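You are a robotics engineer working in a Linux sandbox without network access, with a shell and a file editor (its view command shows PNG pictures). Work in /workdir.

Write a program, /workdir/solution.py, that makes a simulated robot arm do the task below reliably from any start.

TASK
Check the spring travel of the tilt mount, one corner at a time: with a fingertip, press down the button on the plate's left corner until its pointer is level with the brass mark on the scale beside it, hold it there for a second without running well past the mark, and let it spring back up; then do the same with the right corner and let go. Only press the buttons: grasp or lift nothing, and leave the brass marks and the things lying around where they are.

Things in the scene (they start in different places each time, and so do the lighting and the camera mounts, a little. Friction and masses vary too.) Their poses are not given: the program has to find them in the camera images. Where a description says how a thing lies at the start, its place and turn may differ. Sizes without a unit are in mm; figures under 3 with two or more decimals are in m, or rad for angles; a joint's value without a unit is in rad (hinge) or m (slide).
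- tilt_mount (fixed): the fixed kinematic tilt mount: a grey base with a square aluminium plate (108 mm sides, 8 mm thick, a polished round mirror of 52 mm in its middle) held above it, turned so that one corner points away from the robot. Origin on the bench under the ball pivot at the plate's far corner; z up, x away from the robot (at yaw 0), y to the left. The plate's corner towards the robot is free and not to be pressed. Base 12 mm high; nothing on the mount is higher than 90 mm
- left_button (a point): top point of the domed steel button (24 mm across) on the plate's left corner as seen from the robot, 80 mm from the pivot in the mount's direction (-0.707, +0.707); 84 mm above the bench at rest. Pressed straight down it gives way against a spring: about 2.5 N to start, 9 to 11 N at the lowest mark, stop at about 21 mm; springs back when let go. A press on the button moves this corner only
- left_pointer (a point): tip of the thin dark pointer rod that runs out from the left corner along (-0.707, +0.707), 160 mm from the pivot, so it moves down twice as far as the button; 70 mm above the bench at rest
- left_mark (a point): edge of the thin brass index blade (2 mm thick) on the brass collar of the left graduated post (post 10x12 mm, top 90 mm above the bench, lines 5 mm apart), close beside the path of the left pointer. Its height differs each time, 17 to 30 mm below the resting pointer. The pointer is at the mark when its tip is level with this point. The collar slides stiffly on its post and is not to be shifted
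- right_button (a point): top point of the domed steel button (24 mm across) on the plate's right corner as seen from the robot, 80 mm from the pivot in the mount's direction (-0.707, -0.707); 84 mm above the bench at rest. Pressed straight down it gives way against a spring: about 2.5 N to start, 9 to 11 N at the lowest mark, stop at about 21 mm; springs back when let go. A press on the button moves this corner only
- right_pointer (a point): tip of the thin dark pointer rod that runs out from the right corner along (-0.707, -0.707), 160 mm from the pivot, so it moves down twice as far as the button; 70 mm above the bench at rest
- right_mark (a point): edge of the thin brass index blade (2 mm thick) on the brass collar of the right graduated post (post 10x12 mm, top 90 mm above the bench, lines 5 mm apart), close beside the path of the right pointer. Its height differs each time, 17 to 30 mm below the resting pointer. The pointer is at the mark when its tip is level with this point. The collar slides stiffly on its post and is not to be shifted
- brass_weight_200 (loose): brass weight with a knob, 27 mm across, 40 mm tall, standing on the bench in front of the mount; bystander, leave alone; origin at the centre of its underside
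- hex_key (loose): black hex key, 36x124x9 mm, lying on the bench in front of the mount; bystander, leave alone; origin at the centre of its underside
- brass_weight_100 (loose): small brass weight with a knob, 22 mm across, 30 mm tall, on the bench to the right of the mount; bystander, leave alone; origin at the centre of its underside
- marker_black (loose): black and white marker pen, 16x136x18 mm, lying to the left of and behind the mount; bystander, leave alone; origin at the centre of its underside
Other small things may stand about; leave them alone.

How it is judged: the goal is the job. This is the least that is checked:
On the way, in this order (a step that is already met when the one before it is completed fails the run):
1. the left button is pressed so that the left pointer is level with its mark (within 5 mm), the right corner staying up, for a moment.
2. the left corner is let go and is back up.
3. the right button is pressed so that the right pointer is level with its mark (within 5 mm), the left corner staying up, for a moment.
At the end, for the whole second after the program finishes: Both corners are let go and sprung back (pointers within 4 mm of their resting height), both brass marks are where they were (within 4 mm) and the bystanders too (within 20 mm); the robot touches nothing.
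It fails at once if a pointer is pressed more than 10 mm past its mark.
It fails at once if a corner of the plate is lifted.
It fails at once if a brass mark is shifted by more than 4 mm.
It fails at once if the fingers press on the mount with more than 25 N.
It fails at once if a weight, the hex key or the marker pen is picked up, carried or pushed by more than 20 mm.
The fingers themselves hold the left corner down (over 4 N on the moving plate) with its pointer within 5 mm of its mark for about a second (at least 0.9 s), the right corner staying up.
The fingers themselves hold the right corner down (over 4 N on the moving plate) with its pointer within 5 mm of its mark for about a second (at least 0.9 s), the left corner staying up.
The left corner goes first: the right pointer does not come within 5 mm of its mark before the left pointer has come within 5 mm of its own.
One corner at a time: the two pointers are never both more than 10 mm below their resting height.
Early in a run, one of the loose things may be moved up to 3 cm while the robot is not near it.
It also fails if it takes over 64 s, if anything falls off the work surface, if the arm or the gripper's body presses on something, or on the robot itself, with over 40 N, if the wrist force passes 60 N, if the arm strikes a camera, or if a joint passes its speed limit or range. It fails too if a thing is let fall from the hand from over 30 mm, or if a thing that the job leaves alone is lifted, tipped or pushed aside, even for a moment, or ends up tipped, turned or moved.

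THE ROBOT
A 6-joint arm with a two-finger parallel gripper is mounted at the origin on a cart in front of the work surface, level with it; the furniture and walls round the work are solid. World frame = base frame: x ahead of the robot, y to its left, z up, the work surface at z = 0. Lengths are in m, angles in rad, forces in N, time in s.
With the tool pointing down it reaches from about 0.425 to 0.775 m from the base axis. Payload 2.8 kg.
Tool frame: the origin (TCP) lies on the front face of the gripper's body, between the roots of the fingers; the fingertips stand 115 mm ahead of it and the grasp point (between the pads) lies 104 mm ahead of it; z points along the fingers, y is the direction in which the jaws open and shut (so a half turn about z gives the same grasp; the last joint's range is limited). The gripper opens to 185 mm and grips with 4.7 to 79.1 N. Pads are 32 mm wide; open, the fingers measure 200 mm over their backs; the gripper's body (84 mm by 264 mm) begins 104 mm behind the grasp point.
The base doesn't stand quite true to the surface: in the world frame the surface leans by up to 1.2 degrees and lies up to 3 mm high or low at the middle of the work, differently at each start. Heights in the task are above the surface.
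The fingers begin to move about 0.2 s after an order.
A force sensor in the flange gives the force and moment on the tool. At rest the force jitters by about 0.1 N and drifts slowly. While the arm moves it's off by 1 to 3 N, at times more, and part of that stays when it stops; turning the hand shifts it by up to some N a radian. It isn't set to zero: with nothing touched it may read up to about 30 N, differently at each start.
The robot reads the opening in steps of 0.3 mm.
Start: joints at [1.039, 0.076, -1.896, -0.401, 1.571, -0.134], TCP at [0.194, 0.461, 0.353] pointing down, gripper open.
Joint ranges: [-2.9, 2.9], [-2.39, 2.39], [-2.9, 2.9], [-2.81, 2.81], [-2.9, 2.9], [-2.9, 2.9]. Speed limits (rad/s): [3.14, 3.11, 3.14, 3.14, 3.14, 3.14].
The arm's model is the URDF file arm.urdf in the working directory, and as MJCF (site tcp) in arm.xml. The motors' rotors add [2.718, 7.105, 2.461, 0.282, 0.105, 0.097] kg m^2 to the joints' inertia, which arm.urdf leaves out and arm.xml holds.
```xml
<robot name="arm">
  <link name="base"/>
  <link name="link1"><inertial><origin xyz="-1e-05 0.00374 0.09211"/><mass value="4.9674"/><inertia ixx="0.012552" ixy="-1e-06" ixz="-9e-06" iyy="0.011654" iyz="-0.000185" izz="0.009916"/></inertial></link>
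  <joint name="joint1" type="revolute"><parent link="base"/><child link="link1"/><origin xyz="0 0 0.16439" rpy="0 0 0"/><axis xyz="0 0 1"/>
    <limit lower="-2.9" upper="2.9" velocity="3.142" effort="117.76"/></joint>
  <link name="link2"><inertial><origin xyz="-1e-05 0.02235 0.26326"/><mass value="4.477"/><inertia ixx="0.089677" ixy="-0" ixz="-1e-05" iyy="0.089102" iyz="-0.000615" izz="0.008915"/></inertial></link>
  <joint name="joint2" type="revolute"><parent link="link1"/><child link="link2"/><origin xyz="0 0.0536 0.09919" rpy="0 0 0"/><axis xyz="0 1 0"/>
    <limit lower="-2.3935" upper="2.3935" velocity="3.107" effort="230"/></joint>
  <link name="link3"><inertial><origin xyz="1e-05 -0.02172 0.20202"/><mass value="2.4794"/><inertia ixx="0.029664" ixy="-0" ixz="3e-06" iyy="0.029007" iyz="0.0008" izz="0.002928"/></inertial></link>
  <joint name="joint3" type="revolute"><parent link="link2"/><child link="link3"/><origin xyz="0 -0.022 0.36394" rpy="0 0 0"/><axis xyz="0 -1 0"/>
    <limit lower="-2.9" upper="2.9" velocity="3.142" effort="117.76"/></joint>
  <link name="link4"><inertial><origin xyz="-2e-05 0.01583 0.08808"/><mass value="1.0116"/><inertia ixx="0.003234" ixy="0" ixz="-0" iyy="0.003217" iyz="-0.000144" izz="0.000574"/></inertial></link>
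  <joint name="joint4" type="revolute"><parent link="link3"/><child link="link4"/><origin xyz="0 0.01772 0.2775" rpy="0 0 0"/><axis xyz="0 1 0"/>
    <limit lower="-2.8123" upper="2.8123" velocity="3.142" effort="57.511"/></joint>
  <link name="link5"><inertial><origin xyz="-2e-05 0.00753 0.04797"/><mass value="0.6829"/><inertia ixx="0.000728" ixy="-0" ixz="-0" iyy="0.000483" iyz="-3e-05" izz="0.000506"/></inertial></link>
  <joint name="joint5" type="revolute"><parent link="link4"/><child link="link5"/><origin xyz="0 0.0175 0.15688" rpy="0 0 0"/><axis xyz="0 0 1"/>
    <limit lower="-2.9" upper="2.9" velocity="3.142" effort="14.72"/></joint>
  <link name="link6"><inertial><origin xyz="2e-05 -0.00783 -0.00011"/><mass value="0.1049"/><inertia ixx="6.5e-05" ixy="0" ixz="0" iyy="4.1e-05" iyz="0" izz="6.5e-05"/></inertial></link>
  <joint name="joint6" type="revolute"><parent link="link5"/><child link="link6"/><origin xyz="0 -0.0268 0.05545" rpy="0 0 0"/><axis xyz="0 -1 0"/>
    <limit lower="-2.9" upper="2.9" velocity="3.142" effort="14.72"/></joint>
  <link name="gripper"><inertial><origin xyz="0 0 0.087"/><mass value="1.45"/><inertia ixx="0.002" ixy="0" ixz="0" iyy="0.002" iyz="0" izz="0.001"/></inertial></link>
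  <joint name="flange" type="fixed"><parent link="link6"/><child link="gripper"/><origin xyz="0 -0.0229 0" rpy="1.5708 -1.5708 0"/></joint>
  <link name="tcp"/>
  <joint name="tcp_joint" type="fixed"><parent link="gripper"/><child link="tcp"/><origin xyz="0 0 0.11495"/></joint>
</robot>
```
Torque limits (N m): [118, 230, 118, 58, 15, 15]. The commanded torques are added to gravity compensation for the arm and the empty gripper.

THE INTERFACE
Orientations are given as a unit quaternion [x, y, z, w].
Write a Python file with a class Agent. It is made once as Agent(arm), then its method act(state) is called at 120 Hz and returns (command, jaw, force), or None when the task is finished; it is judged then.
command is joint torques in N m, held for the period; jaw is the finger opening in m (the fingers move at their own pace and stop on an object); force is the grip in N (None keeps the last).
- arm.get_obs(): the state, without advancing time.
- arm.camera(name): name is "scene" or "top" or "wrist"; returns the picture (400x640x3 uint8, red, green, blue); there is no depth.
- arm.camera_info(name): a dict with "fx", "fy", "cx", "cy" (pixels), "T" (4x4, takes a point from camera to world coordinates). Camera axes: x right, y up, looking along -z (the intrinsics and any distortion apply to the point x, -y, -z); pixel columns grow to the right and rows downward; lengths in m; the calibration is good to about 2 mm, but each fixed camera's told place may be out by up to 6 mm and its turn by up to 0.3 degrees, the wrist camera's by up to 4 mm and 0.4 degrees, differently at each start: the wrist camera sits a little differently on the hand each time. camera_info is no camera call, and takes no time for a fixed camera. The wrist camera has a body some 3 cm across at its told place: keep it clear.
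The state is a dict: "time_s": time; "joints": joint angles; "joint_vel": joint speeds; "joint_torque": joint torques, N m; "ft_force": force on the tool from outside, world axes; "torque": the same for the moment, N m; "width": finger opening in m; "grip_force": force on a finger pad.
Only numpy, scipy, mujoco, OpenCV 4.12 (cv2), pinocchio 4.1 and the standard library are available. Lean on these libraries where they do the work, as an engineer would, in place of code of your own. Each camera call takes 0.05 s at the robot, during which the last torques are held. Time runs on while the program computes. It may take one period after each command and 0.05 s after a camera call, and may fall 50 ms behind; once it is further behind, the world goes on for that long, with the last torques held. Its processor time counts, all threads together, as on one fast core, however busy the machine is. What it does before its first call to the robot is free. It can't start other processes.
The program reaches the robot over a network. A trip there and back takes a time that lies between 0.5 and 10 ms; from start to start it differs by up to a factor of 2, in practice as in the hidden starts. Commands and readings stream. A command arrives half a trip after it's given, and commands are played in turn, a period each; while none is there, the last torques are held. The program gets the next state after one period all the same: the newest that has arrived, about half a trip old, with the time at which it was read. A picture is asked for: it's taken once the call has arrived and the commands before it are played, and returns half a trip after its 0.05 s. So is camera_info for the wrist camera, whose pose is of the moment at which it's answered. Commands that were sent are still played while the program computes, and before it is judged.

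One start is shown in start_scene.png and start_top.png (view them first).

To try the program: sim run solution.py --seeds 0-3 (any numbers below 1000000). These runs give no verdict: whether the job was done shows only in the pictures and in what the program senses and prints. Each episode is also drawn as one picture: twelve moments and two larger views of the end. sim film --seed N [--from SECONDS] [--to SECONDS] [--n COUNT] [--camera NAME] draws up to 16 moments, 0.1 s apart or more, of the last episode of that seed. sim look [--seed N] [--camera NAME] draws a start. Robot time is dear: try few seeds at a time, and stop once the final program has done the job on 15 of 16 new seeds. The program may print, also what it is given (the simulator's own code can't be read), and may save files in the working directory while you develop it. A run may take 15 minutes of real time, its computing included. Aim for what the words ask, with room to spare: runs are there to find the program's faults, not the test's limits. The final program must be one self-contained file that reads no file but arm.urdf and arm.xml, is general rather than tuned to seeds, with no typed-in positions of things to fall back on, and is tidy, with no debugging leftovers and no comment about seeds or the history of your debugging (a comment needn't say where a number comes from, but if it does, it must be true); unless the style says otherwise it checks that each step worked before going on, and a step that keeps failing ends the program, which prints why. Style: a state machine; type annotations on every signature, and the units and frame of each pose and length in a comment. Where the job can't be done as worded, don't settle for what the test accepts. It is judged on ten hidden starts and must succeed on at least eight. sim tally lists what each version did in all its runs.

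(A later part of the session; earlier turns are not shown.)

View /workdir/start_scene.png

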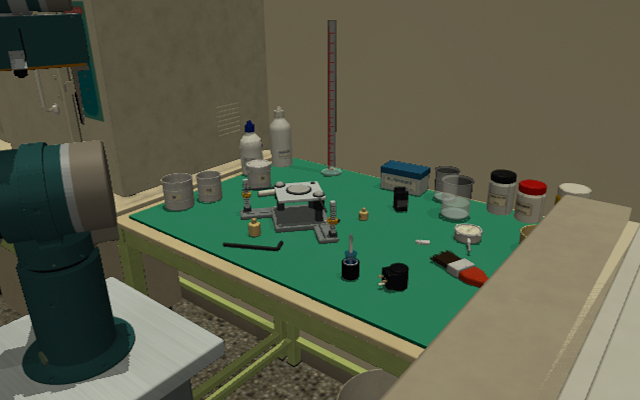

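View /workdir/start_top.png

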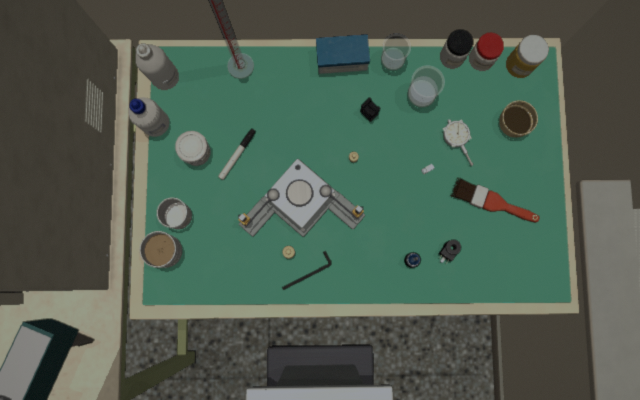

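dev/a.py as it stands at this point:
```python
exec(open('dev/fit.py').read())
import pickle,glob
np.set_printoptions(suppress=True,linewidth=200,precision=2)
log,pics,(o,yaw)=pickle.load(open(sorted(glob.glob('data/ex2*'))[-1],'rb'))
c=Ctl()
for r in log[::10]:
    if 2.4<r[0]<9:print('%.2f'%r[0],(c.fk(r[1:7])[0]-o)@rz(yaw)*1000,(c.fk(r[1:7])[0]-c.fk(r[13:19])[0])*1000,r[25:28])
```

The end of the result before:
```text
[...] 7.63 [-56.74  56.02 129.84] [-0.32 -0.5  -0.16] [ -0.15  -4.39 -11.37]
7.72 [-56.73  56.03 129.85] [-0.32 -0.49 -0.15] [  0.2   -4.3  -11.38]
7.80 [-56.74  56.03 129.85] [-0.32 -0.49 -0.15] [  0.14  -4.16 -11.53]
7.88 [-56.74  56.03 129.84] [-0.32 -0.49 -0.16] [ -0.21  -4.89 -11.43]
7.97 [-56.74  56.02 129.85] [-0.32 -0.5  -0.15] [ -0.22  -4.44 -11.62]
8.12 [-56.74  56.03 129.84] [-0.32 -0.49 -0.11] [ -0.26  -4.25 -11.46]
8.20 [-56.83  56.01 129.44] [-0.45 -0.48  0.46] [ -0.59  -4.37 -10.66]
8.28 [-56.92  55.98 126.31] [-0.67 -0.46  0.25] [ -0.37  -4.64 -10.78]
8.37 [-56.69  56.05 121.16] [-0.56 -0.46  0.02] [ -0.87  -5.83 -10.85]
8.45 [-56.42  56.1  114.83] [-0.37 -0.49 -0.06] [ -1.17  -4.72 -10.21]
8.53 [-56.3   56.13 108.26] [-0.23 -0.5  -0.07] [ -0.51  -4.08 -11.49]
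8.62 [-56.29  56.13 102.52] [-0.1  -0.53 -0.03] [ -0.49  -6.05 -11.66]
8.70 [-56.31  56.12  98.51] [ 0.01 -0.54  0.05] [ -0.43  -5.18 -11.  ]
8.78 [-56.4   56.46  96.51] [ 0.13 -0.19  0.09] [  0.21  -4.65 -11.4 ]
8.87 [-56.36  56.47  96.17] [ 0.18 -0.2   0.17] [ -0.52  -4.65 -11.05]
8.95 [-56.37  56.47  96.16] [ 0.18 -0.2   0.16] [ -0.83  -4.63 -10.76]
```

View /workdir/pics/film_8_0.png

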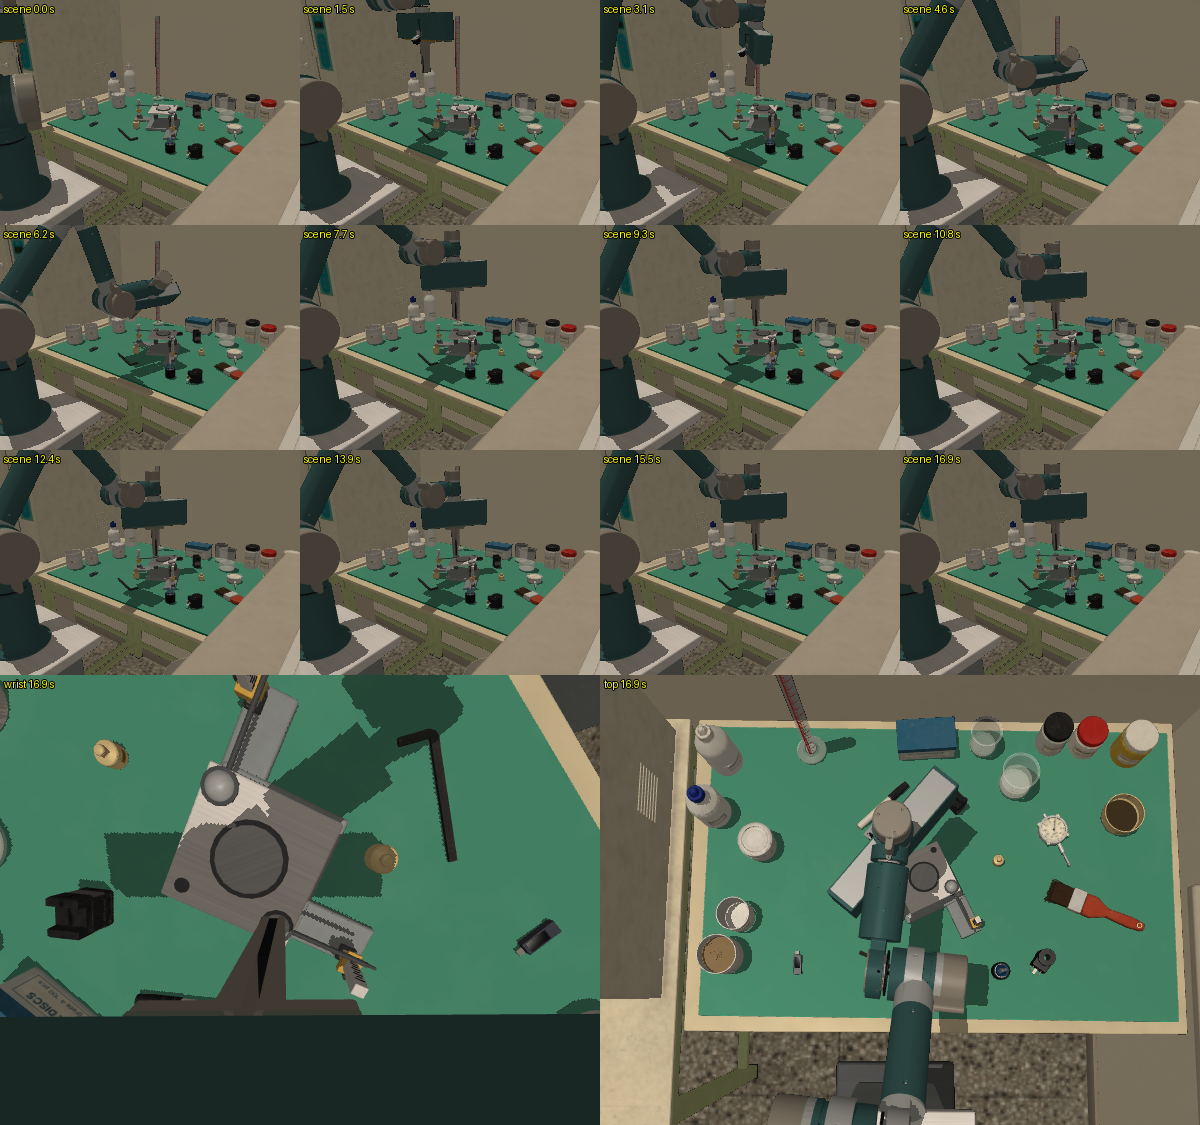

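```bash
cd /workdir; cat > dev/a.py <<'E'
exec(open('dev/fit.py').read())
import pickle,glob
np.set_printoptions(suppress=True,linewidth=200,precision=2)
p1=pickle.load(open(sorted(glob.glob('data/ex1*'))[-1],'rb'))[1][:8]
p2=pickle.load(open(sorted(glob.glob('data/ex2*'))[-1],'rb'))[1]
x,g=pickle.load(open('data/g.pkl','rb'))
pics=p1+[p2[i] for i in (0,1,2,3,7)]
V=[(chans(p[1]),p[2]) for p in pics]
x,g=fit(V,x,g,[k for k in g if k not in('zp','ct')],[2,2])
pickle.dump((x,g),open('data/g2.pkl','wb'))
# rectify on vertical plane b=const and horizontal to triangulate the blade edge
allp=p1+p2
def prof(i,s):
    c=cam(allp[i][2],x);L=leg(s);eye=L@c['T'][:3,3];h=g['h0' if s>0 else 'h1']+.5
    A,B=np.meshgrid(np.arange(142,178,.08),np.arange(30,-8,-.08))
    uv=project(c,np.stack([A,B,A*0+h],-1)@L).astype(np.float32)
    im=cv2.remap(allp[i][1],uv,None,cv2.INTER_CUBIC)
    for b in (0,4,8): cv2.line(im,(0,int((30-b)/.08)),(60,int((30-b)/.08)),(255,0,0));cv2.line(im,(380,int((30-b)/.08)),(450,int((30-b)/.08)),(255,0,0))
    for a in (150,160,170): cv2.line(im,(int((a-142)/.08),400),(int((a-142)/.08),475),(255,0,0))
    cv2.putText(im,'%d slope a %.2f b %.2f'%(i,(eye[0]-160)/(eye[2]-h),(eye[1]-4)/(eye[2]-h)),(5,20),0,.6,(255,255,255),2)
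    return im
T=[prof(*a) for a in [(0,1),(0,-1),(1,1),(1,-1),(2,1),(4,-1),(7,1),(10,1),(11,1),(13,1),(8,1),(3,-1)]]
cv2.imwrite('pics/z1.png',np.vstack([np.hstack(T[i:i+4]) for i in (0,4,8)])[...,::-1])
E
python dev/a.py
```

View /workdir/pics/z1.png

```text
2 2167 0.23 [ 653.8  -73.8    1.    11.1    9.  -338.5   -1.9    3.    -1.     0.5   -3.7   -3.9] {'zr': 77.7, 'ri': 26.0, 'ro': 29.5, 'zd': 76.1, 'rd': 5.8, 'zb': 76.6, 'rb': 13.8, 'pa': 160.0, 'pb': 16.1, 'ha': 5.8, 'hb': 4.9, 'ca': 9.4, 'cb': 8.6, 'cl': -4.4, 'h0': 40.1, 'h1': 41.2}
2 2165 0.25 [ 653.8  -73.8    1.    11.1    9.2 -338.6   -1.9    3.    -1.     0.6   -3.7   -4.1] {'zr': 77.7, 'ri': 26.0, 'ro': 29.5, 'zd': 76.1, 'rd': 5.8, 'zb': 76.5, 'rb': 13.7, 'pa': 160.0, 'pb': 16.1, 'ha': 5.8, 'hb': 4.8, 'ca': 9.4, 'cb': 8.6, 'cl': -4.3, 'h0': 40.0, 'h1': 41.1}
```

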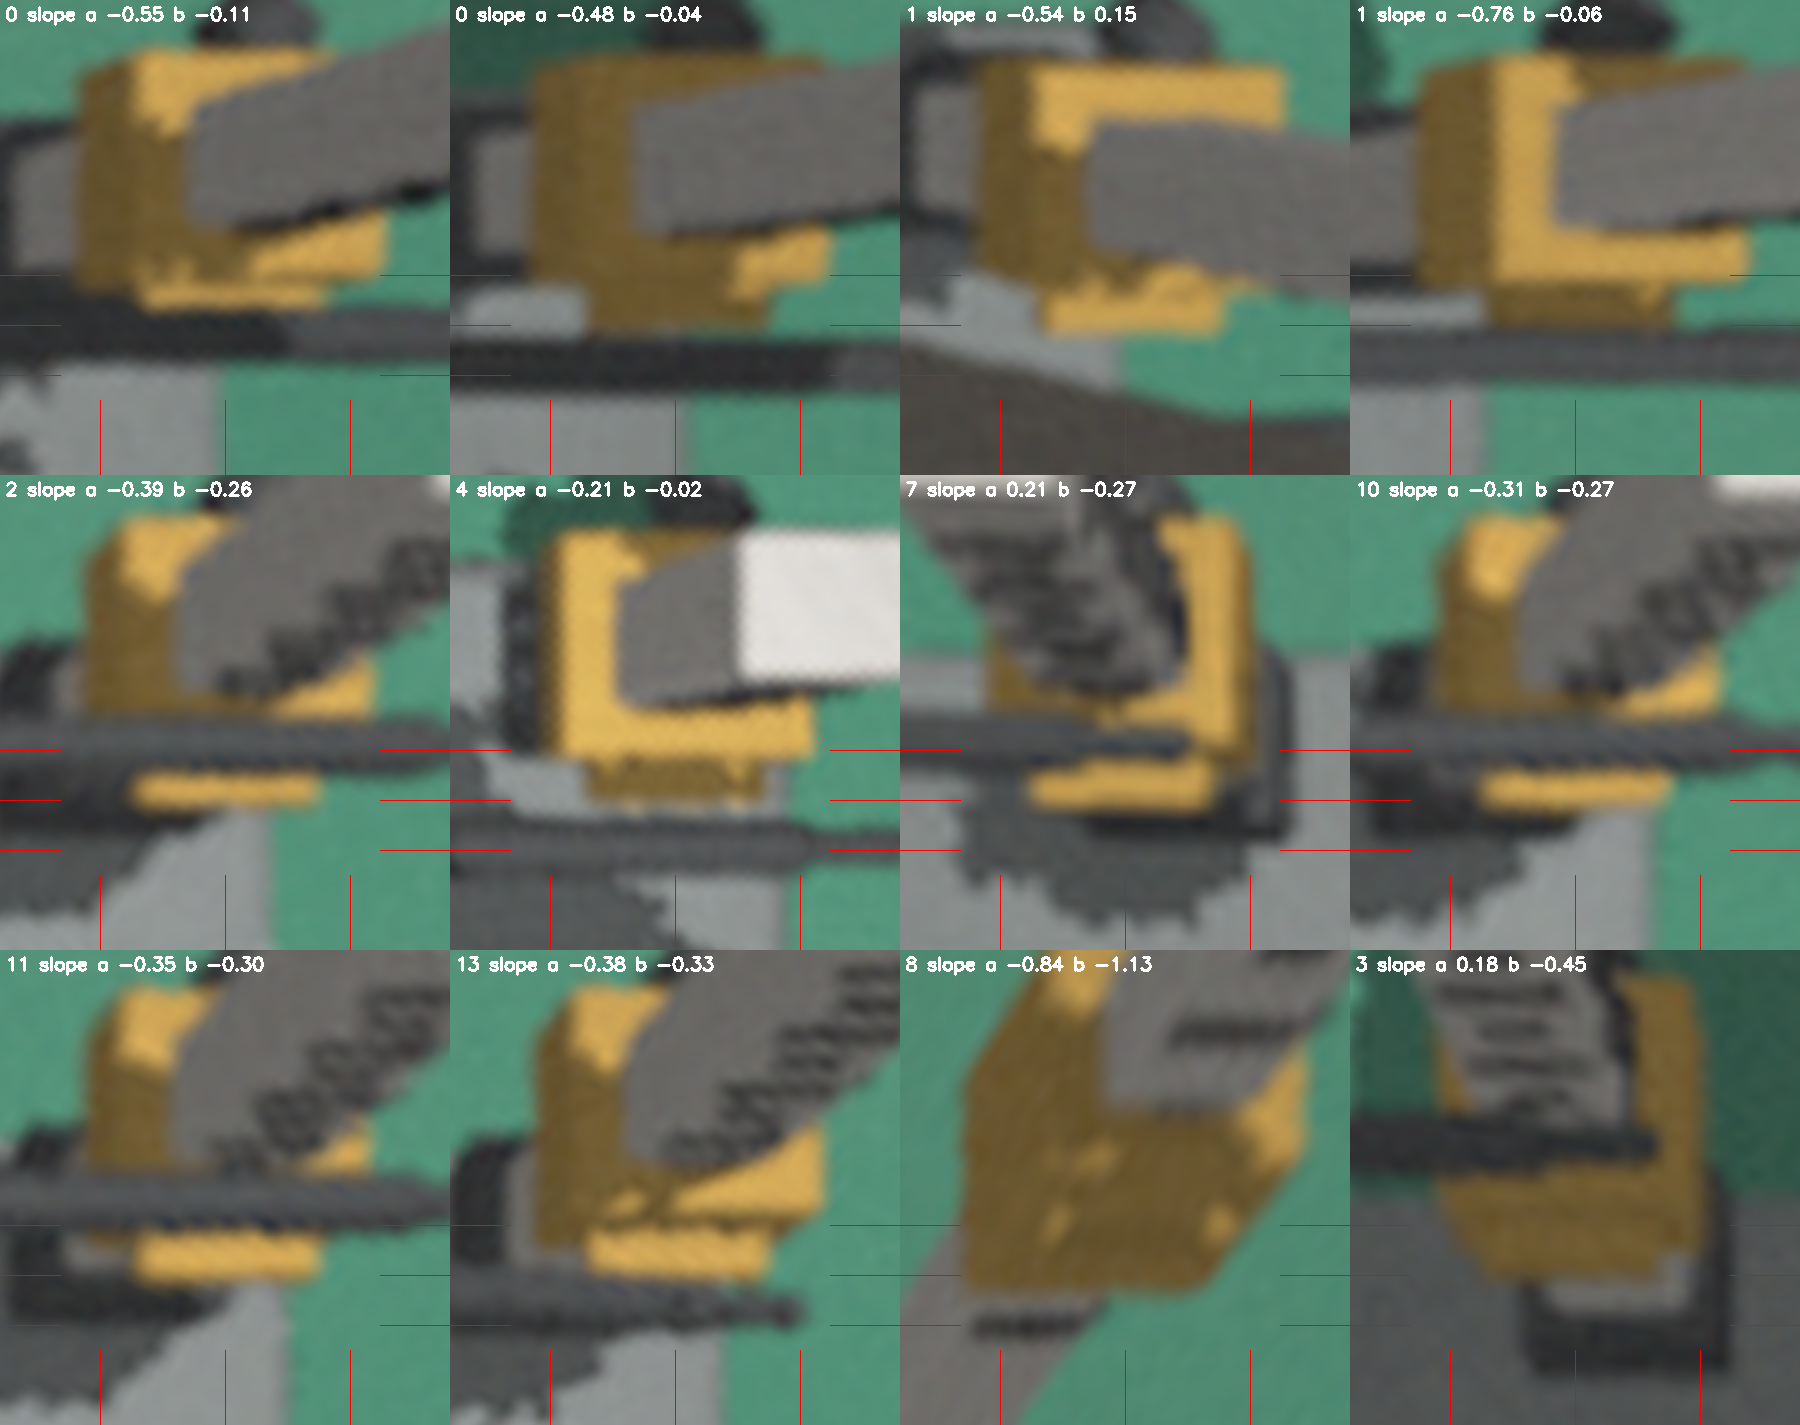

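```bash
cd /workdir; cat > solution.py <<'E'
"""Check the spring travel of the tilt mount, first at its left corner, then at its right.

The top camera finds the mount roughly. An edge model fitted to several wrist pictures gives
its pose, the wrist camera's mounting error and the heights of the marks. The shut fingers feel
for each button and push it down by half the mark's depth; a picture checks the pointer.

Units: m, rad, N, s; px where stated. Frames:
  world   the robot's base: x ahead, y left, z up
  mount   origin on the bench under the pivot: x away from the robot, y left, z up
  corner  same origin, one for each corner: x along its pointer, y towards its post, z up
  tool    origin at the TCP: z along the fingers, y along the jaws' travel
"""
from __future__ import annotations

from dataclasses import dataclass, replace
from enum import Enum, auto
from itertools import product
from pathlib import Path
from typing import Any, Callable, Generator, TypeVar

import cv2
import mujoco
import numpy as np
from scipy.ndimage import map_coordinates, uniform_filter1d
from scipy.optimize import approx_fprime, least_squares
from scipy.spatial.transform import Rotation

Array = np.ndarray
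Result = TypeVar("Result")
Steps = Generator[None, None, Result]  # a routine that yields once per control period

PERIOD = 1 / 120  # s
UP = np.array([0.0, 0.0, 1.0])
LEFT, RIGHT = 0, 1
NAMES = ("left", "right")

# The mount's shape, m; heights are above the bench.
CORNER_AXES = [np.array([[-1, side, 0], [1, side, 0], [0, 0, np.sqrt(2)]]) / np.sqrt(2)
               for side in (1, -1)]  # rows: a corner frame's axes in the mount frame
BUTTON_ARM, BUTTON_TOP = 0.080, 0.084
POINTER_ARM, POINTER_REST, POINTER_RADIUS = 0.160, 0.070, 0.002
PLATE_HALF, PLATE_TOP = 0.054, 0.074
PLATE_CENTRE = np.array([-BUTTON_ARM / np.sqrt(2), 0.0, 0.0])  # mount frame
MIRROR_RADIUS, BEZEL_RADIUS, BEZEL_TOP = 0.026, 0.0295, 0.0777
SCREW_RADIUS, SCREW_TOP = 0.0058, 0.076  # the dark screw head over the pivot
RIM_RADIUS, RIM_TOP = 0.0137, 0.0765  # the dark rim round a button
POST_CENTRE = np.array([0.160, 0.016, 0.078])  # corner frame; the post's part above any collar
POST_HALF = np.array([0.006, 0.005, 0.012])
COLLAR_HALF = np.array([0.0095, 0.0085, 0.005])  # the index blade is at the collar's mid-height
MARK_DEPTHS = (0.017, 0.030)  # range of a mark's depth below the resting pointer

# The estimate is one vector; these are its parts.
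POSITION = slice(0, 3)  # the mount's origin, m, world frame
TURN = slice(3, 6)  # the mount's roll, pitch and yaw, rad, world frame
CAMERA_SHIFT = slice(6, 9)  # the wrist camera's mounting error, m, camera frame
CAMERA_TURN = slice(9, 12)  # the same, as a rotation vector, rad, camera frame
MARKS = slice(12, 14)  # left and right mark's height, m, mount frame
YAW = 5
PRIOR_SPREAD = np.array([0.02, 0.02, 0.005, 0.012, 0.012, 0.1] + [0.003] * 3 + [0.005] * 3
                        + [0.02] * 2)

# Picture layers in which edges are sought, and what counts as an edge.
BRIGHT, GREEN, BRASS = range(3)
MIN_CONTRAST = 0.12  # rise of a layer over 2 px
MIN_SUPPORT = 0.4  # share of a part's outline that must be found in the pictures
HAND_OUTLINE = np.array([[0, 286], [238, 286], [272, 208], [322, 208], [322, 286], [640, 286],
                         [640, 400], [0, 400]], np.int32)  # px: the shut hand, wrist picture

# Motion.
FINGER_LENGTH = 0.115  # m, tool frame: from the TCP to the fingertips
TRANSIT_HEIGHT, HOVER_HEIGHT = 0.22, 0.115  # m, fingertips, mount frame
SURVEY_SPOTS = np.array([[-0.11, 0.11, 0.125], [-0.11, -0.07, 0.125]])  # m, fingertips, mount frame
PRESS_YAWS = np.radians([-110.0, -20.0])  # tool x in the mount frame; keeps the pointer in view
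WRIST_SWING = 2.7  # rad: largest tool yaw from the arm's own direction
TOUCH_RANGE = 0.011  # m: a button is felt for this far above and below its seen height
TOUCH_SPEED = 0.008  # m/s
GRIP_FORCE = 40.0  # N
CONTACT_FORCE, SURE_FORCE, HOLD_FORCE = 1.5, 3.5, 4.0  # N: first touch, certain touch, held down
BUMP_FORCE = 16.0  # N: a force that the job never needs
HOLD_TIME = 1.2  # s
POINTER_TOLERANCE = 0.003  # m
ATTEMPTS = 3


class StepFailed(Exception):
    """A step's check did not pass."""


def yaw_matrix(yaw: float) -> Array:
    """Rotation about z by yaw (rad)."""
    return Rotation.from_rotvec(yaw * UP).as_matrix()


def rigid(rotation: Rotation, shift: Array) -> Array:
    """4x4 transform; shift in m."""
    transform = np.eye(4)
    transform[:3, :3], transform[:3, 3] = rotation.as_matrix(), shift
    return transform


def mount_pose(estimate: Array) -> Array:
    """4x4 transform from the mount frame to the world frame, m."""
    return rigid(Rotation.from_euler("xyz", estimate[TURN]), estimate[POSITION])


def project(info: dict[str, Any], camera: Array, points: Array) -> Array:
    """Pixel (column, row) of points (m) given in the same frame as the 4x4 camera pose."""
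    local = (points - camera[:3, 3]) @ camera[:3, :3]
    return local[..., :2] / local[..., 2:] * [-info["fx"], info["fy"]] + [info["cx"], info["cy"]]


def plate_template(yaw: float, cell: float) -> Array:
    """The plate from above at a yaw (rad): rows along world x, columns along y, cell m apart."""
    ticks = np.arange(-45, 46) * cell
    grid = np.stack(np.meshgrid(ticks, ticks, [0.0], indexing="ij"), -1)[:, :, 0]
    points = grid @ yaw_matrix(yaw) + PLATE_CENTRE  # m, mount frame
    from_centre = points - PLATE_CENTRE
    shade = np.where(abs(from_centre @ CORNER_AXES[LEFT].T).max(-1) < PLATE_HALF, 1.0, 0.2)
    radius = np.linalg.norm(from_centre, axis=-1)
    shade[(radius > MIRROR_RADIUS) & (radius < BEZEL_RADIUS)] = 0.3
    shade[np.linalg.norm(points, axis=-1) < SCREW_RADIUS] = 0.2
    for axes in CORNER_AXES:
        shade[np.linalg.norm(points - BUTTON_ARM * axes[0], axis=-1) < RIM_RADIUS] = 0.6
    return cv2.GaussianBlur(shade.astype(np.float32), (0, 0), 0.8)


def find_mount(picture: Array, info: dict[str, Any]) -> Steps[Array]:
    """First estimate, from a top picture rectified on to the plate's plane."""
    cell = 0.002  # m
    xs, ys = np.arange(0.3, 0.9, cell), np.arange(-0.4, 0.4, cell)  # m, world: the arm's reach
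    grid = np.stack(np.meshgrid(xs, ys, [PLATE_TOP], indexing="ij"), -1)[:, :, 0]
    pixels = project(info, info["T"], grid).astype(np.float32)
    red = cv2.remap(picture[..., 0], pixels, None, cv2.INTER_LINEAR).astype(np.float32)
    matches = []
    for yaw in np.radians(np.arange(-42, 43, 3)):
        template = plate_template(yaw, cell)
        _, score, _, (column, row) = cv2.minMaxLoc(
            cv2.matchTemplate(red, template, cv2.TM_CCOEFF_NORMED))
        middle = len(template) // 2
        matches.append((score, xs[row + middle], ys[column + middle], yaw))
        yield
    score, x, y, yaw = max(matches)
    if score < 0.6:
        raise StepFailed(f"no tilt mount in the top picture (best match {score:.2f})")
    estimate = np.zeros(len(PRIOR_SPREAD))
    estimate[POSITION] = np.array([x, y, 0.0]) - yaw_matrix(yaw) @ PLATE_CENTRE
    estimate[YAW] = yaw
    estimate[MARKS] = POINTER_REST - np.mean(MARK_DEPTHS)
    return estimate


@dataclass(frozen=True)
class Edges:
    """Samples of model edges, a row each; in the mount frame unless said otherwise."""

    points: Array  # m
    along: Array  # unit tangents
    rise: Array  # unit vectors to the side on which the layer's value is higher
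    layer: Array  # the picture layer in which each sample shows

    @staticmethod
    def join(parts: list[Edges]) -> Edges:
        return Edges(*(np.concatenate(column) for column in zip(*(vars(p).values() for p in parts))))

    def from_corner(self, corner: int) -> Edges:
        """These edges, given in a corner frame, in the mount frame."""
        axes = CORNER_AXES[corner]
        return Edges(self.points @ axes, self.along @ axes, self.rise @ axes, self.layer)


def circle(centre: Array, radius: float, count: int, outwards: int) -> Edges:
    """A level circle (m), brighter outside if outwards is 1 and inside if it is -1."""
    angles = np.arange(count) * 2 * np.pi / count
    radial = np.column_stack([np.cos(angles), np.sin(angles), np.zeros(count)])
    return Edges(centre + radius * radial, np.cross(UP, radial), outwards * radial,
                 np.full(count, BRIGHT))


def segment(start: Array, end: Array, count: int, rise: Array, layer: int) -> Edges:
    """A straight edge from start to end (m), sampled clear of its ends."""
    points = start + np.linspace(0.15, 0.85, count)[:, None] * (end - start)
    along = (end - start) / np.linalg.norm(end - start)
    return Edges(points, np.tile(along, (count, 1)), np.tile(rise, (count, 1)), np.full(count, layer))


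def box_outline(centre: Array, half: Array, eye: Array, layer: int, outwards: int,
                skipped_face: Array) -> Edges:
    """Outline of a box seen from eye (m, all one frame), less the edges of one face."""
    axes, parts = np.eye(3), []
    for k, sign_i, sign_j in product(range(3), (1, -1), (1, -1)):
        faces = [sign_i * axes[k - 1], sign_j * axes[k - 2]]
        middle = centre + half * sum(faces)
        hidden = [face for face in faces if face @ (eye - middle) < 0]
        if len(hidden) == 1 and max(face @ skipped_face for face in faces) < 0.5:
            reach = half * axes[k]
            parts.append(segment(middle - reach, middle + reach, 8, outwards * hidden[0], layer))
    return Edges.join(parts)


def plate_edges() -> Edges:
    """The round features of the resting plate."""
    bezel = PLATE_CENTRE + BEZEL_TOP * UP
    return Edges.join(
        [circle(bezel, MIRROR_RADIUS, 36, -1), circle(bezel, BEZEL_RADIUS, 36, 1),
         circle(SCREW_TOP * UP, SCREW_RADIUS, 16, 1)]
        + [circle(BUTTON_ARM * axes[0] + RIM_TOP * UP, RIM_RADIUS, 20, 1) for axes in CORNER_AXES])


def post_edges(corner: int, eye: Array) -> Edges:
    """Outline of a post's upper part against the mat; eye in m, mount frame."""
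    eye = CORNER_AXES[corner] @ eye
    return box_outline(POST_CENTRE, POST_HALF, eye, GREEN, 1, -UP).from_corner(corner)


def collar_edges(corner: int, height: float, eye: Array) -> Edges:
    """Outline of a collar without its blade's side; height and eye in m, mount frame."""
    centre, eye = np.append(POST_CENTRE[:2], height), CORNER_AXES[corner] @ eye
    blade_side = np.array([0.0, -1.0, 0.0])
    return box_outline(centre, COLLAR_HALF, eye, BRASS, -1, blade_side).from_corner(corner)


def pointer_edges(corner: int, drop: float) -> Edges:
    """Outline of a pointer whose tip is drop (m) below its resting height."""
    tilt = np.arcsin(drop / POINTER_ARM)
    out = np.array([np.cos(tilt), 0.0, -np.sin(tilt)])  # corner frame
    across = np.array([0.0, 1.0, 0.0])
    root, tip = POINTER_REST * UP + 0.1 * out, POINTER_REST * UP + POINTER_ARM * out
    sides = [segment(root + POINTER_RADIUS * side, tip + POINTER_RADIUS * side, 30, side, BRIGHT)
             for side in (across, -across)]
    return Edges.join(sides).from_corner(corner)


class View:
    """A wrist picture, split into layers; the colour layers are blind to shadows."""

    def __init__(self, picture: Array, info: dict[str, Any]) -> None:
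        red, green, blue = np.log(np.moveaxis(picture, -1, 0).astype(np.float32) + 10)
        self.layers = np.stack([(red + green + blue) / 3, np.maximum(green - red, 0),
                                np.maximum(red - blue, 0)])
        self.hand = cv2.fillPoly(np.zeros(picture.shape[:2], np.uint8), [HAND_OUTLINE], 1)
        self.info = info

    def camera(self, estimate: Array) -> Array:
        """4x4 transform from the camera frame to the mount frame, m."""
        error = rigid(Rotation.from_rotvec(estimate[CAMERA_TURN]), estimate[CAMERA_SHIFT])
        return np.linalg.solve(mount_pose(estimate), self.info["T"] @ error)

    def trace(self, camera: Array, edges: Edges) -> tuple[Array, Array]:
        """The samples' pixels, and unit normals in the picture towards the higher value."""
        step = 1e-3  # m
        pixels, ahead, aside = project(self.info, camera, np.stack(
            [edges.points, edges.points + step * edges.along, edges.points + step * edges.rise]))
        normals = (ahead - pixels)[:, ::-1] * [1, -1]
        normals *= np.sign(np.sum((aside - pixels) * normals, 1, keepdims=True) + 1e-12)
        return pixels, normals / np.linalg.norm(normals, axis=1, keepdims=True)

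    def in_sight(self, pixels: Array) -> Array:
        """Whether pixels lie in the picture and off the hand."""
        return map_coordinates(self.hand, [pixels[..., 1], pixels[..., 0]], order=0, cval=1) == 0

    def contrast(self, pixels: Array, normals: Array, layer: Array) -> Array:
        """Rise of the layer across each pixel; zero where out of sight."""
        ends = np.stack([pixels + normals, pixels - normals])
        where = np.broadcast_arrays(layer, ends[..., 1], ends[..., 0])
        high, low = map_coordinates(self.layers, where, order=1, mode="nearest")
        return (high - low) * self.in_sight(pixels)

    def score(self, camera: Array, edges: Edges) -> float:
        """How well the edges match the picture: their summed contrast, softly capped."""
        return float(np.tanh(2 * self.contrast(*self.trace(camera, edges), edges.layer)).sum())

    def match(self, camera: Array, edges: Edges, reach: float) -> tuple[Array, Array, Array]:
        """Strongest picture edge within reach (px) of each sample: pixel, normal, whether found."""
        pixels, normals = self.trace(camera, edges)
        probes = pixels + np.arange(-reach, reach + 0.1, 0.25)[:, None, None] * normals
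        contrast = self.contrast(probes, normals, edges.layer)
        best = contrast.argmax(0)
        found = (contrast.max(0) > MIN_CONTRAST) & (best > 0) & (best < len(probes) - 1)
        return probes[best, np.arange(len(best))], normals, found


def centre_on_plate(view: View, estimate: Array) -> Steps[Array]:
    """Slide the estimate over the bench to where the plate's features match best."""
    edges, camera = plate_edges(), view.camera(estimate)
    ticks = np.arange(-0.024, 0.0241, 0.0015)  # m, mount frame
    matches = []
    for x in ticks:
        for y in ticks:
            matches.append((view.score(camera, replace(edges, points=edges.points + [x, y, 0])), x, y))
        yield
    _, x, y = max(matches)
    centred = estimate.copy()
    centred[POSITION] += mount_pose(estimate)[:3, :3] @ [x, y, 0]
    return centred


def scan(views: list[View], estimate: Array, values: Array,
         shape: Callable[[float, Array], Edges]) -> Steps[float]:
    """The value (m) at which shape(value, eye) matches the views best; eye in m, mount frame."""
    cameras = [view.camera(estimate) for view in views]
    scores = []
    for value in values:
        scores.append(sum(view.score(camera, shape(value, camera[:3, 3]))
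                          for view, camera in zip(views, cameras)))
        yield
    return float(values[np.argmax(scores)])


def linearise(view: View, estimate: Array, reach: float, with_collars: bool) -> tuple[Array, Array]:
    """Distances (px) from the model's edges to the picture's, and their Jacobian."""
    camera = view.camera(estimate)
    parts = [plate_edges()] + [post_edges(corner, camera[:3, 3]) for corner in (LEFT, RIGHT)]
    carried_by = [np.zeros(2)] * len(parts)  # per part: which mark's height moves it
    if with_collars:
        parts += [collar_edges(c, estimate[MARKS][c], camera[:3, 3]) for c in (LEFT, RIGHT)]
        carried_by += list(np.eye(2))
    edges = Edges.join(parts)
    carried = np.repeat(carried_by, [len(part.points) for part in parts], axis=0)
    targets, normals, found = view.match(camera, edges, reach)

    def distances(trial: Array) -> Array:
        points = edges.points + np.outer(carried @ (trial - estimate)[MARKS], UP)
        return np.sum((project(view.info, view.camera(trial), points) - targets) * normals, 1)[found]

    if found.sum() < 30:
        raise StepFailed("the mount does not show in a wrist picture")
    return distances(estimate), approx_fprime(estimate, distances, 1e-6)


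def refine(views: list[View], estimate: Array, prior: Array, reaches: list[float],
           with_collars: bool) -> Steps[Array]:
    """Robust least-squares fit to all views, one round for each search reach (px)."""
    pixel_noise = 0.5  # px
    for reach in reaches:
        blocks = [((estimate - prior) / PRIOR_SPREAD * pixel_noise,
                   np.diag(pixel_noise / PRIOR_SPREAD))]
        for view in views:
            blocks.append(linearise(view, estimate, reach, with_collars))
            yield
        errors, jacobian = (np.concatenate(column) for column in zip(*blocks))
        jacobian = jacobian * PRIOR_SPREAD
        step = least_squares(lambda x: errors + jacobian @ x, np.zeros(len(estimate)),
                             lambda _: jacobian.copy(), loss="cauchy",
                             f_scale=max(pixel_noise, reach / 4), max_nfev=12).x
        estimate = estimate + step * PRIOR_SPREAD
        yield from (None for _ in range(3))
    return estimate


def support(views: list[View], estimate: Array, shape: Callable[[Array], Edges]) -> float:
    """Share of the outline shape(eye) that the views bear out; eye in m, mount frame."""
    found = in_sight = 0
    for view in views:
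        camera = view.camera(estimate)
        edges = shape(camera[:3, 3])
        found += view.match(camera, edges, 1.5)[2].sum()
        in_sight += view.in_sight(view.trace(camera, edges)[0]).sum()
    return found / max(in_sight, 1)


def measure_mount(views: list[View], prior: Array) -> Steps[Array]:
    """Fit the pose and both marks to the views, starting from the first estimate, and check them."""
    estimate = yield from centre_on_plate(views[0], prior)
    estimate = yield from refine(views, estimate, prior, [7, 5, 3, 2], with_collars=False)
    if support(views, estimate, lambda _: plate_edges()) < MIN_SUPPORT:
        raise StepFailed("the plate's model does not fit the wrist pictures")
    heights = POINTER_REST - np.arange(MARK_DEPTHS[0] - 0.004, MARK_DEPTHS[1] + 0.0041, 0.001)
    for corner in (LEFT, RIGHT):
        estimate[MARKS][corner] = yield from scan(
            views, estimate, heights, lambda height, eye: collar_edges(corner, height, eye))
    estimate = yield from refine(views, estimate, prior, [2, 2], with_collars=True)
    for corner, height in enumerate(estimate[MARKS]):
        share = support(views, estimate, lambda eye: collar_edges(corner, height, eye))
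        if share < MIN_SUPPORT or not heights[-2] < height < heights[1]:
            raise StepFailed(f"the {NAMES[corner]} mark cannot be made out")
        yield
    return estimate


class Servo:
    """Torque control of the fingertips along a reference, with the tool pointing down."""

    BANDWIDTH = 22.0  # rad/s
    DAMPING = 0.8
    INTEGRAL_RATE = 6.0  # 1/s
    INTEGRAL_LIMIT = 8.0  # rad/s^2
    FRICTION = np.array([3.4, 7.5, 4.5, 2.0, 0.5, 0.5])  # N m, fed forward

    def __init__(self) -> None:
        self.model = mujoco.MjModel.from_xml_path(str(Path("arm.xml").resolve()))
        self.data = mujoco.MjData(self.model)
        self.integral = np.zeros(6)
        self.tip = np.zeros(3)  # m, world frame: the fingertips as measured
        self.axes = np.eye(3)  # columns: the tool's axes in the world frame, as measured
        # The reference is (x, y, z, yaw) of the fingertips, m and rad, world frame.
        self.pose, self.speed, self.acceleration = np.zeros((3, 4))

    def sense(self, joints: Array) -> None:
        """Update the kinematics from the joint angles (rad)."""
        self.data.qpos[:] = joints
        mujoco.mj_forward(self.model, self.data)
        site = self.data.site("tcp")
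        self.axes = site.xmat.reshape(3, 3).copy()
        self.tip = site.xpos + FINGER_LENGTH * self.axes[:, 2]

    def stay(self) -> None:
        """Rest the reference where the fingertips are."""
        self.pose = np.append(self.tip, np.arctan2(self.axes[1, 0], self.axes[0, 0]))
        self.speed, self.acceleration = np.zeros((2, 4))

    def torque(self, joint_speed: Array) -> Array:
        """Joint torques (N m) on top of gravity compensation; joint_speed in rad/s."""
        jacobian = np.zeros((6, 6))
        mujoco.mj_jac(self.model, self.data, jacobian[:3], jacobian[3:], self.tip,
                      self.model.body("gripper").id)
        wanted = yaw_matrix(self.pose[3]) * [1, -1, -1]
        miss = np.append(self.pose[:3] - self.tip,
                         Rotation.from_matrix(wanted @ self.axes.T).as_rotvec())
        twists = [np.append(rate[:3], rate[3] * UP) for rate in (self.speed, self.acceleration)]
        error, speed, acceleration = np.linalg.solve(jacobian, np.column_stack([miss, *twists])).T
        spring = self.BANDWIDTH ** 2 * error
        self.integral = np.clip(self.integral + self.INTEGRAL_RATE * PERIOD * spring,
                                -self.INTEGRAL_LIMIT, self.INTEGRAL_LIMIT)
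        damper = 2 * self.DAMPING * self.BANDWIDTH * (speed - joint_speed)
        torque = np.zeros(6)
        mujoco.mj_mulM(self.model, self.data, torque, acceleration + spring + damper + self.integral)
        return torque + self.FRICTION * np.tanh((speed + 5 * error) / 0.008)


class State(Enum):
    LOCATE = auto()  # find the mount in the top picture
    SURVEY = auto()  # measure the mount and its marks with the wrist camera
    TOUCH = auto()  # feel for the button's top
    PRESS = auto()  # bring the pointer to its mark
    HOLD = auto()  # keep it there
    RELEASE = auto()  # let go and see the corner back up
    RECOVER = auto()  # back off after a failed step, then try again or give up
    DONE = auto()


class Agent:
    """The state machine. Each state is a routine that returns the next state."""

    def __init__(self, arm: Any) -> None:
        cv2.setNumThreads(1)
        self.arm = arm
        self.servo = Servo()
        self.reading: dict[str, Any] = {}
        self.estimate = np.zeros(len(PRIOR_SPREAD))
        self.corner = LEFT
        self.contact = np.zeros(4)  # fingertips on the resting button: m and rad, world frame
        self.free_force = np.zeros(3)  # N, world frame: the sensor's reading with nothing touched
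        self.failures = 0
        self.retry = State.LOCATE
        self.machine = self.run()

    def act(self, state: dict[str, Any]) -> tuple[Array, float, float] | None:
        self.reading = state
        self.servo.sense(state["joints"])
        if next(self.machine, State.DONE) is State.DONE:
            return None
        return self.servo.torque(state["joint_vel"]), 0.0, GRIP_FORCE

    def run(self) -> Steps[None]:
        table = {  # state: (its routine, the state from which it is tried again)
            State.LOCATE: (self.locate, State.LOCATE),
            State.SURVEY: (self.survey, State.LOCATE),
            State.TOUCH: (self.touch, State.TOUCH),
            State.PRESS: (self.press, State.TOUCH),
            State.HOLD: (self.hold, State.TOUCH),
            State.RELEASE: (self.release, State.RELEASE),
            State.RECOVER: (self.recover, State.DONE),
        }
        self.servo.stay()
        state = State.LOCATE
        while state is not State.DONE:
            routine, retry = table[state]
            try:
                state = yield from routine()
            except StepFailed as failure:
                print(f"{state.name} failed: {failure}")
                self.failures += 1
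                self.retry = retry
                state = State.DONE if state is State.RECOVER else State.RECOVER

    # States.

    def locate(self) -> Steps[State]:
        self.estimate = yield from find_mount(self.arm.camera("top"), self.arm.camera_info("top"))
        return State.SURVEY

    def survey(self) -> Steps[State]:
        yield from self.move(self.pose_at(np.append(SURVEY_SPOTS[0, :2], TRANSIT_HEIGHT), 0.0))
        views = []
        for pose in [self.pose_at(spot, 0.0) for spot in SURVEY_SPOTS] + [self.over_button()]:
            yield from self.move(pose)
            views.append((yield from self.look()))
        if self.reading["width"] > 0.003:
            raise StepFailed("the fingers did not shut")
        self.estimate = yield from measure_mount(views, self.estimate)
        print(f"marks {1e3 * self.mark_depth(LEFT):.1f} mm (left) and "
              f"{1e3 * self.mark_depth(RIGHT):.1f} mm (right) below the resting pointers")
        return State.TOUCH

    def touch(self) -> Steps[State]:
        yield from self.move(self.over_button())
        start = self.over_button(BUTTON_TOP + TOUCH_RANGE)
        yield from self.move(start)
        yield from self.wait(0.3)
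        began, heights, forces = self.now(), [], []
        self.servo.speed = np.append(-TOUCH_SPEED * UP, 0.0)
        free_samples = round(0.5 / PERIOD)
        while len(forces) <= free_samples or (np.mean(forces[-6:], 0) - self.free_force)[2] < SURE_FORCE:
            self.servo.pose = start + self.servo.speed * (self.now() - began)
            if start[2] - self.servo.pose[2] > 2 * TOUCH_RANGE:
                raise StepFailed(f"the {NAMES[self.corner]} button was not felt")
            heights.append(self.servo.tip[2])
            forces.append(self.reading["ft_force"].copy())
            self.free_force = np.median(forces[:free_samples], 0)
            yield
        pushes = uniform_filter1d((np.array(forces) - self.free_force)[:, 2], 5)
        self.contact = start.copy()
        self.contact[2] = heights[np.flatnonzero(pushes < CONTACT_FORCE)[-1]]
        return State.PRESS

    def press(self) -> Steps[State]:
        depth = self.mark_depth(self.corner)
        yield from self.move(self.pressed_pose(depth), speed=0.012)
        drop = yield from self.read_pointer()
        print(f"{NAMES[self.corner]} pointer seen {1e3 * drop:.1f} mm down")
        return State.HOLD

    def hold(self) -> Steps[State]:
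        began, pushes = self.now(), []
        while self.now() - began < HOLD_TIME:
            pushes.append(self.reading["ft_force"][2] - self.free_force[2])
            yield
        if uniform_filter1d(pushes, 12).min() < HOLD_FORCE:
            raise StepFailed(f"the {NAMES[self.corner]} button did not stay under the fingers")
        print(f"{NAMES[self.corner]} corner held with {np.mean(pushes):.1f} N")
        return State.RELEASE

    def release(self) -> Steps[State]:
        yield from self.move(self.pressed_pose(-0.004), speed=0.02)
        yield from self.move(self.over_button())
        drop = yield from self.read_pointer()
        print(f"{NAMES[self.corner]} pointer seen {1e3 * drop:.1f} mm down after release")
        if self.corner == RIGHT:
            return State.DONE
        self.corner = RIGHT
        return State.TOUCH

    def recover(self) -> Steps[State]:
        self.servo.stay()
        clear = self.servo.pose.copy()
        clear[2] = max(clear[2], HOVER_HEIGHT)
        yield from self.move(clear, speed=0.03)
        if self.failures < ATTEMPTS:
            return self.retry
        print(f"giving up after {self.failures} failed steps")
        return State.DONE

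    # Helpers.

    def now(self) -> float:
        return self.reading["time_s"]

    def mark_depth(self, corner: int) -> float:
        """Depth (m) of a mark below its resting pointer."""
        return POINTER_REST - self.estimate[MARKS][corner]

    def pose_at(self, point: Array, yaw: float) -> Array:
        """World pose (x, y, z, yaw) for a fingertip point (m) and tool yaw (rad), mount frame."""
        x, y, z, _ = mount_pose(self.estimate) @ np.append(point, 1.0)
        bearing = np.arctan2(y, x)
        yaw = np.clip(self.estimate[YAW] + yaw, bearing - WRIST_SWING, bearing + WRIST_SWING)
        return np.array([x, y, z, yaw])

    def over_button(self, height: float = HOVER_HEIGHT) -> Array:
        """World pose (m, rad) over the current button at a height (m) above the bench."""
        point = BUTTON_ARM * CORNER_AXES[self.corner][0] + height * UP
        return self.pose_at(point, PRESS_YAWS[self.corner])

    def pressed_pose(self, drop: float) -> Array:
        """World pose (m, rad) that lowers the pointer by drop (m), rolling on the button."""
        travel = drop * BUTTON_ARM / POINTER_ARM
        roll = (BUTTON_TOP - POINTER_REST - travel / 2) * travel / BUTTON_ARM
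        outwards = mount_pose(self.estimate)[:3, :3] @ CORNER_AXES[self.corner][0]
        return self.contact + np.append(roll * outwards - travel * UP, 0.0)

    def wait(self, duration: float) -> Steps[None]:
        """Let duration (s) pass."""
        began = self.now()
        while self.now() - began < duration:
            yield

    def move(self, goal: Array, speed: float = 0.2) -> Steps[None]:
        """Go straight to a world pose (m, rad) at a mean speed (m/s) at most; stop at a bump."""
        start, began = self.servo.pose.copy(), self.now()
        way = goal - start
        duration = max(0.6, np.linalg.norm(way[:3]) / speed, abs(way[3]) / 1.0)
        usual_force = self.reading["ft_force"].copy()
        u = 0.0
        while u < 1:
            u = min(1.0, (self.now() - began) / duration)
            self.servo.pose = start + way * u ** 3 * (10 - 15 * u + 6 * u ** 2)
            self.servo.speed = way * 30 * (u * (1 - u)) ** 2 / duration
            self.servo.acceleration = way * 60 * u * (1 - u) * (1 - 2 * u) / duration ** 2
            jump = self.reading["ft_force"] - usual_force
            if np.linalg.norm(jump) > BUMP_FORCE:
                raise StepFailed("the hand ran into something")
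            usual_force += jump * PERIOD  # follows the sensor's drift over about a second
            yield
        if np.linalg.norm(self.servo.tip - goal[:3]) > 0.005:
            raise StepFailed("the hand did not reach its goal")

    def look(self) -> Steps[View]:
        """A wrist picture, once the arm has settled."""
        yield from self.wait(0.25)
        view = View(self.arm.camera("wrist"), self.arm.camera_info("wrist"))
        yield
        return view

    def read_pointer(self) -> Steps[float]:
        """How far (m) the current pointer's tip is seen below its resting height."""
        view = yield from self.look()
        drops = np.arange(-0.006, 0.042, 0.0005)
        return (yield from scan([view], self.estimate, drops,
                                lambda drop, _: pointer_edges(self.corner, drop)))
E
cat > dev/tail.py <<'E'

import pickle as _p, time as _t
_Base=Agent
class _Arm:
    def __init__(s,a,ag): s.a=a; s.ag=ag; s.pics=[]
    def camera(s,n): s.im=s.a.camera(n); return s.im
    def camera_info(s,n):
        i=s.a.camera_info(n); s.pics.append((n,s.im,i,dict(t=s.ag.now(),corner=s.ag.corner,contact=s.ag.contact.copy(),tip=s.ag.servo.tip.copy(),est=s.ag.estimate.copy()))); return i
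class Agent(_Base):
    def __init__(s,arm): s.w=_Arm(arm,s); super().__init__(s.w); s.log=[]
    def act(s,st):
        t=_t.process_time(); r=super().act(st)
        s.log.append(np.r_[st['time_s'],s.servo.tip,s.servo.pose[:3],st['ft_force']-s.free_force,_t.process_time()-t,st['joints']])
        if r is None:
            n='/workdir/data/run_%d.pkl'%(_t.time()*1000); print(n,(s.estimate*1000).round(1).tolist())
            _p.dump((np.array(s.log),s.w.pics,s.estimate),open(n,'wb'))
        return r
E
cat > dev/go.sh <<'E'
cd /workdir; cat solution.py dev/tail.py > dev/logged.py; sim run dev/logged.py --seeds $1
E
cat > dev/a.py <<'E'
import sys;sys.path.insert(0,'.')
from solution import *
import pickle,glob,time
np.set_printoptions(suppress=True,linewidth=200,precision=1)
def run(g):
    ts=[]
    while True:
        t=time.process_time()
        try: next(g)
        except StopIteration as e: print('ticks',len(ts),'max %.1f mean %.1f ms'%(max(ts)*1e3,np.mean(ts)*1e3)); return e.value
        ts.append(time.process_time()-t)
cv2.setNumThreads(1)
for f in sorted(glob.glob('data/start*')):
    D=pickle.load(open(f,'rb')); e=run(find_mount(*D['top'])); print(e[:6]*1000)
log,pics,(o,yaw)=pickle.load(open(sorted(glob.glob('data/ex1*'))[-1],'rb'))
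p=np.r_[o,0,0,yaw,np.zeros(6),.046,.046]
for I in [(1,5,2),(0,1,2),(5,1,6),range(8)]:
    e=run(measure_mount([View(*pics[i][1:3]) for i in I],p)); print(e*1000)
p2=pickle.load(open(sorted(glob.glob('data/ex2*'))[-1],'rb'))[1]
for i in (2,3,4,5,7): print(run(scan([View(*p2[i][1:3])],e,np.arange(-.006,.042,.0005),lambda d,_:pointer_edges(0,d))))
E
python dev/a.py
```

```text
ticks 29 max 27.1 mean 6.2 ms
[611.8   5.5   0.    0.    0.  314.2]
ticks 29 max 23.1 mean 6.9 ms
[ 658.8  -76.3    0.     0.     0.  -366.5]
ticks 29 max 19.5 mean 5.0 ms
[558.5 -57.    0.    0.    0.   52.4]
ticks 29 max 16.2 mean 4.7 ms
[ 632.6 -132.6    0.     0.     0.  -261.8]
ticks 29 max 17.9 mean 4.8 ms
[ 657.8    0.5    0.     0.     0.  -314.2]
ticks 29 max 21.4 mean 5.2 ms
[ 693.9  -60.8    0.     0.     0.  -157.1]
ticks 115 max 8.9 mean 3.5 ms
[ 654.   -74.2    2.     8.2    4.8 -339.5   -1.9    2.5   -0.3    1.5   -3.7   -4.6   42.    41.8]
ticks 115 max 8.2 mean 3.3 ms
[ 654.3  -73.8    2.4   12.     3.2 -337.9   -1.7    2.5   -0.4    1.4   -3.    -3.3   41.1   42.4]
ticks 115 max 7.1 mean 3.1 ms
[ 654.   -74.2    2.     8.5    5.  -339.4   -2.     2.6   -0.3    1.4   -4.3   -4.5   41.8   41.9]
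Traceback (most recent call last):
  File "/workdir/dev/a.py", line 18, in <module>
    e=run(measure_mount([View(*pics[i][1:3]) for i in I],p)); print(e*1000)
  File "/workdir/dev/a.py", line 9, in run
    try: next(g)
         ~~~~^^^
  File "/workdir/solution.py", line 364, in measure_mount
    estimate = yield from refine(views, estimate, prior, [7, 5, 3, 2], with_collars=False)
               ^^^^^^^^^^^^^^^^^^^^^^^^^^^^^^^^^^^^^^^^^^^^^^^^^^^^^^^^^^^^^^^^^^^^^^^^^^^
  File "/workdir/solution.py", line 338, in refine
    blocks.append(linearise(view, estimate, reach, with_collars))
                  ~~~~~~~~~^^^^^^^^^^^^^^^^^^^^^^^^^^^^^^^^^^^^^
  File "/workdir/solution.py", line 326, in linearise
    raise StepFailed("the mount does not show in a wrist picture")
solution.StepFailed: the mount does not show in a wrist picture
```

```bash
cd /workdir; sed -i 's/,range(8)\]/]/' dev/a.py; python dev/a.py | tail -10; bash dev/go.sh 0-3
```

```text
ticks 96 max 0.8 mean 0.2 ms
5.204170427930421e-18
ticks 96 max 1.1 mean 0.4 ms
-0.0009999999999999957
ticks 96 max 1.3 mean 0.3 ms
0.013000000000000017
ticks 96 max 1.1 mean 0.3 ms
0.02600000000000003
ticks 96 max 1.4 mean 0.3 ms
-0.0004999999999999952
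seed 0: ran (29.21 s)
  peaks (forces smoothed over 0.04 s; joint_speed as a share of its limit): {'wrist_N': 14.38, 'joint_speed': 0.67}
  printed:
    marks 28.9 mm (left) and 27.7 mm (right) below the resting pointers
    left pointer seen 26.5 mm down
    left corner held with 9.1 N
    left pointer seen -0.5 mm down after release
    right pointer seen 23.5 mm down
    right corner held with 9.1 N
    right pointer seen -0.5 mm down after release
    /workdir/data/run_1799223182205.pkl [654.0, -73.9, 2.2, 10.6, 6.6, -338.5, -2.1, 3.1, -0.3, -0.5, -4.4, -4.0, 41.1, 42.3]
seed 1: ran (28.1 s)
  peaks (forces smoothed over 0.04 s; joint_speed as a share of its limit): {'wrist_N': 9.0, 'joint_speed': 0.67}
  printed:
    marks 19.2 mm (left) and 25.5 mm (right) below the resting pointers
    left pointer seen 15.5 mm down
    left corner held with 6.5 N
    left pointer seen -1.0 mm down after release
    right pointer seen 22.5 mm down
    right corner held with 8.5 N
    right pointer seen -0.5 mm down after release
    /workdir/data/run_1799223183859.pkl [615.1, -2.2, -0.8, 3.8, 18.2, 313.2, 2.5, 2.2, 0.6, -0.2, -0.3, -3.2, 50.8, 44.5]
seed 2: ran (28.52 s)
  peaks (forces smoothed over 0.04 s; joint_speed as a share of its limit): {'wrist_N': 13.21, 'joint_speed': 0.67}
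  printed:
    marks 24.4 mm (left) and 22.5 mm (right) below the resting pointers
    left pointer seen 28.5 mm down
    left corner held with 7.8 N
    left pointer seen 1.5 mm down after release
    right pointer seen 19.5 mm down
    right corner held with 7.9 N
    right pointer seen 0.0 mm down after release
    /workdir/data/run_1799223186358.pkl [627.8, -134.4, -2.2, 15.9, 2.4, -286.4, -0.4, 3.5, 1.1, -1.3, 3.3, 2.8, 45.6, 47.5]
seed 3: ran (28.54 s)
  peaks (forces smoothed over 0.04 s; joint_speed as a share of its limit): {'wrist_N': 10.59, 'joint_speed': 0.68}
  printed:
    marks 29.5 mm (left) and 16.3 mm (right) below the resting pointers
    left pointer seen 26.0 mm down
    left corner held with 9.0 N
    left pointer seen -0.5 mm down after release
    right pointer seen 13.0 mm down
    right corner held with 6.0 N
    right pointer seen -1.5 mm down after release
    /workdir/data/run_1799223187575.pkl [560.1, -52.4, -0.6, 7.3, -17.0, 57.6, -0.4, 0.3, 0.3, 0.2, -1.4, -1.7, 40.5, 53.7]
seed 0 drawn, picture: /workdir/pics/film_12_0.png
seed 1 drawn, picture: /workdir/pics/film_12_1.png
seed 2 drawn, picture: /workdir/pics/film_12_2.png
seed 3 drawn, picture: /workdir/pics/film_12_3.png
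4 run
```

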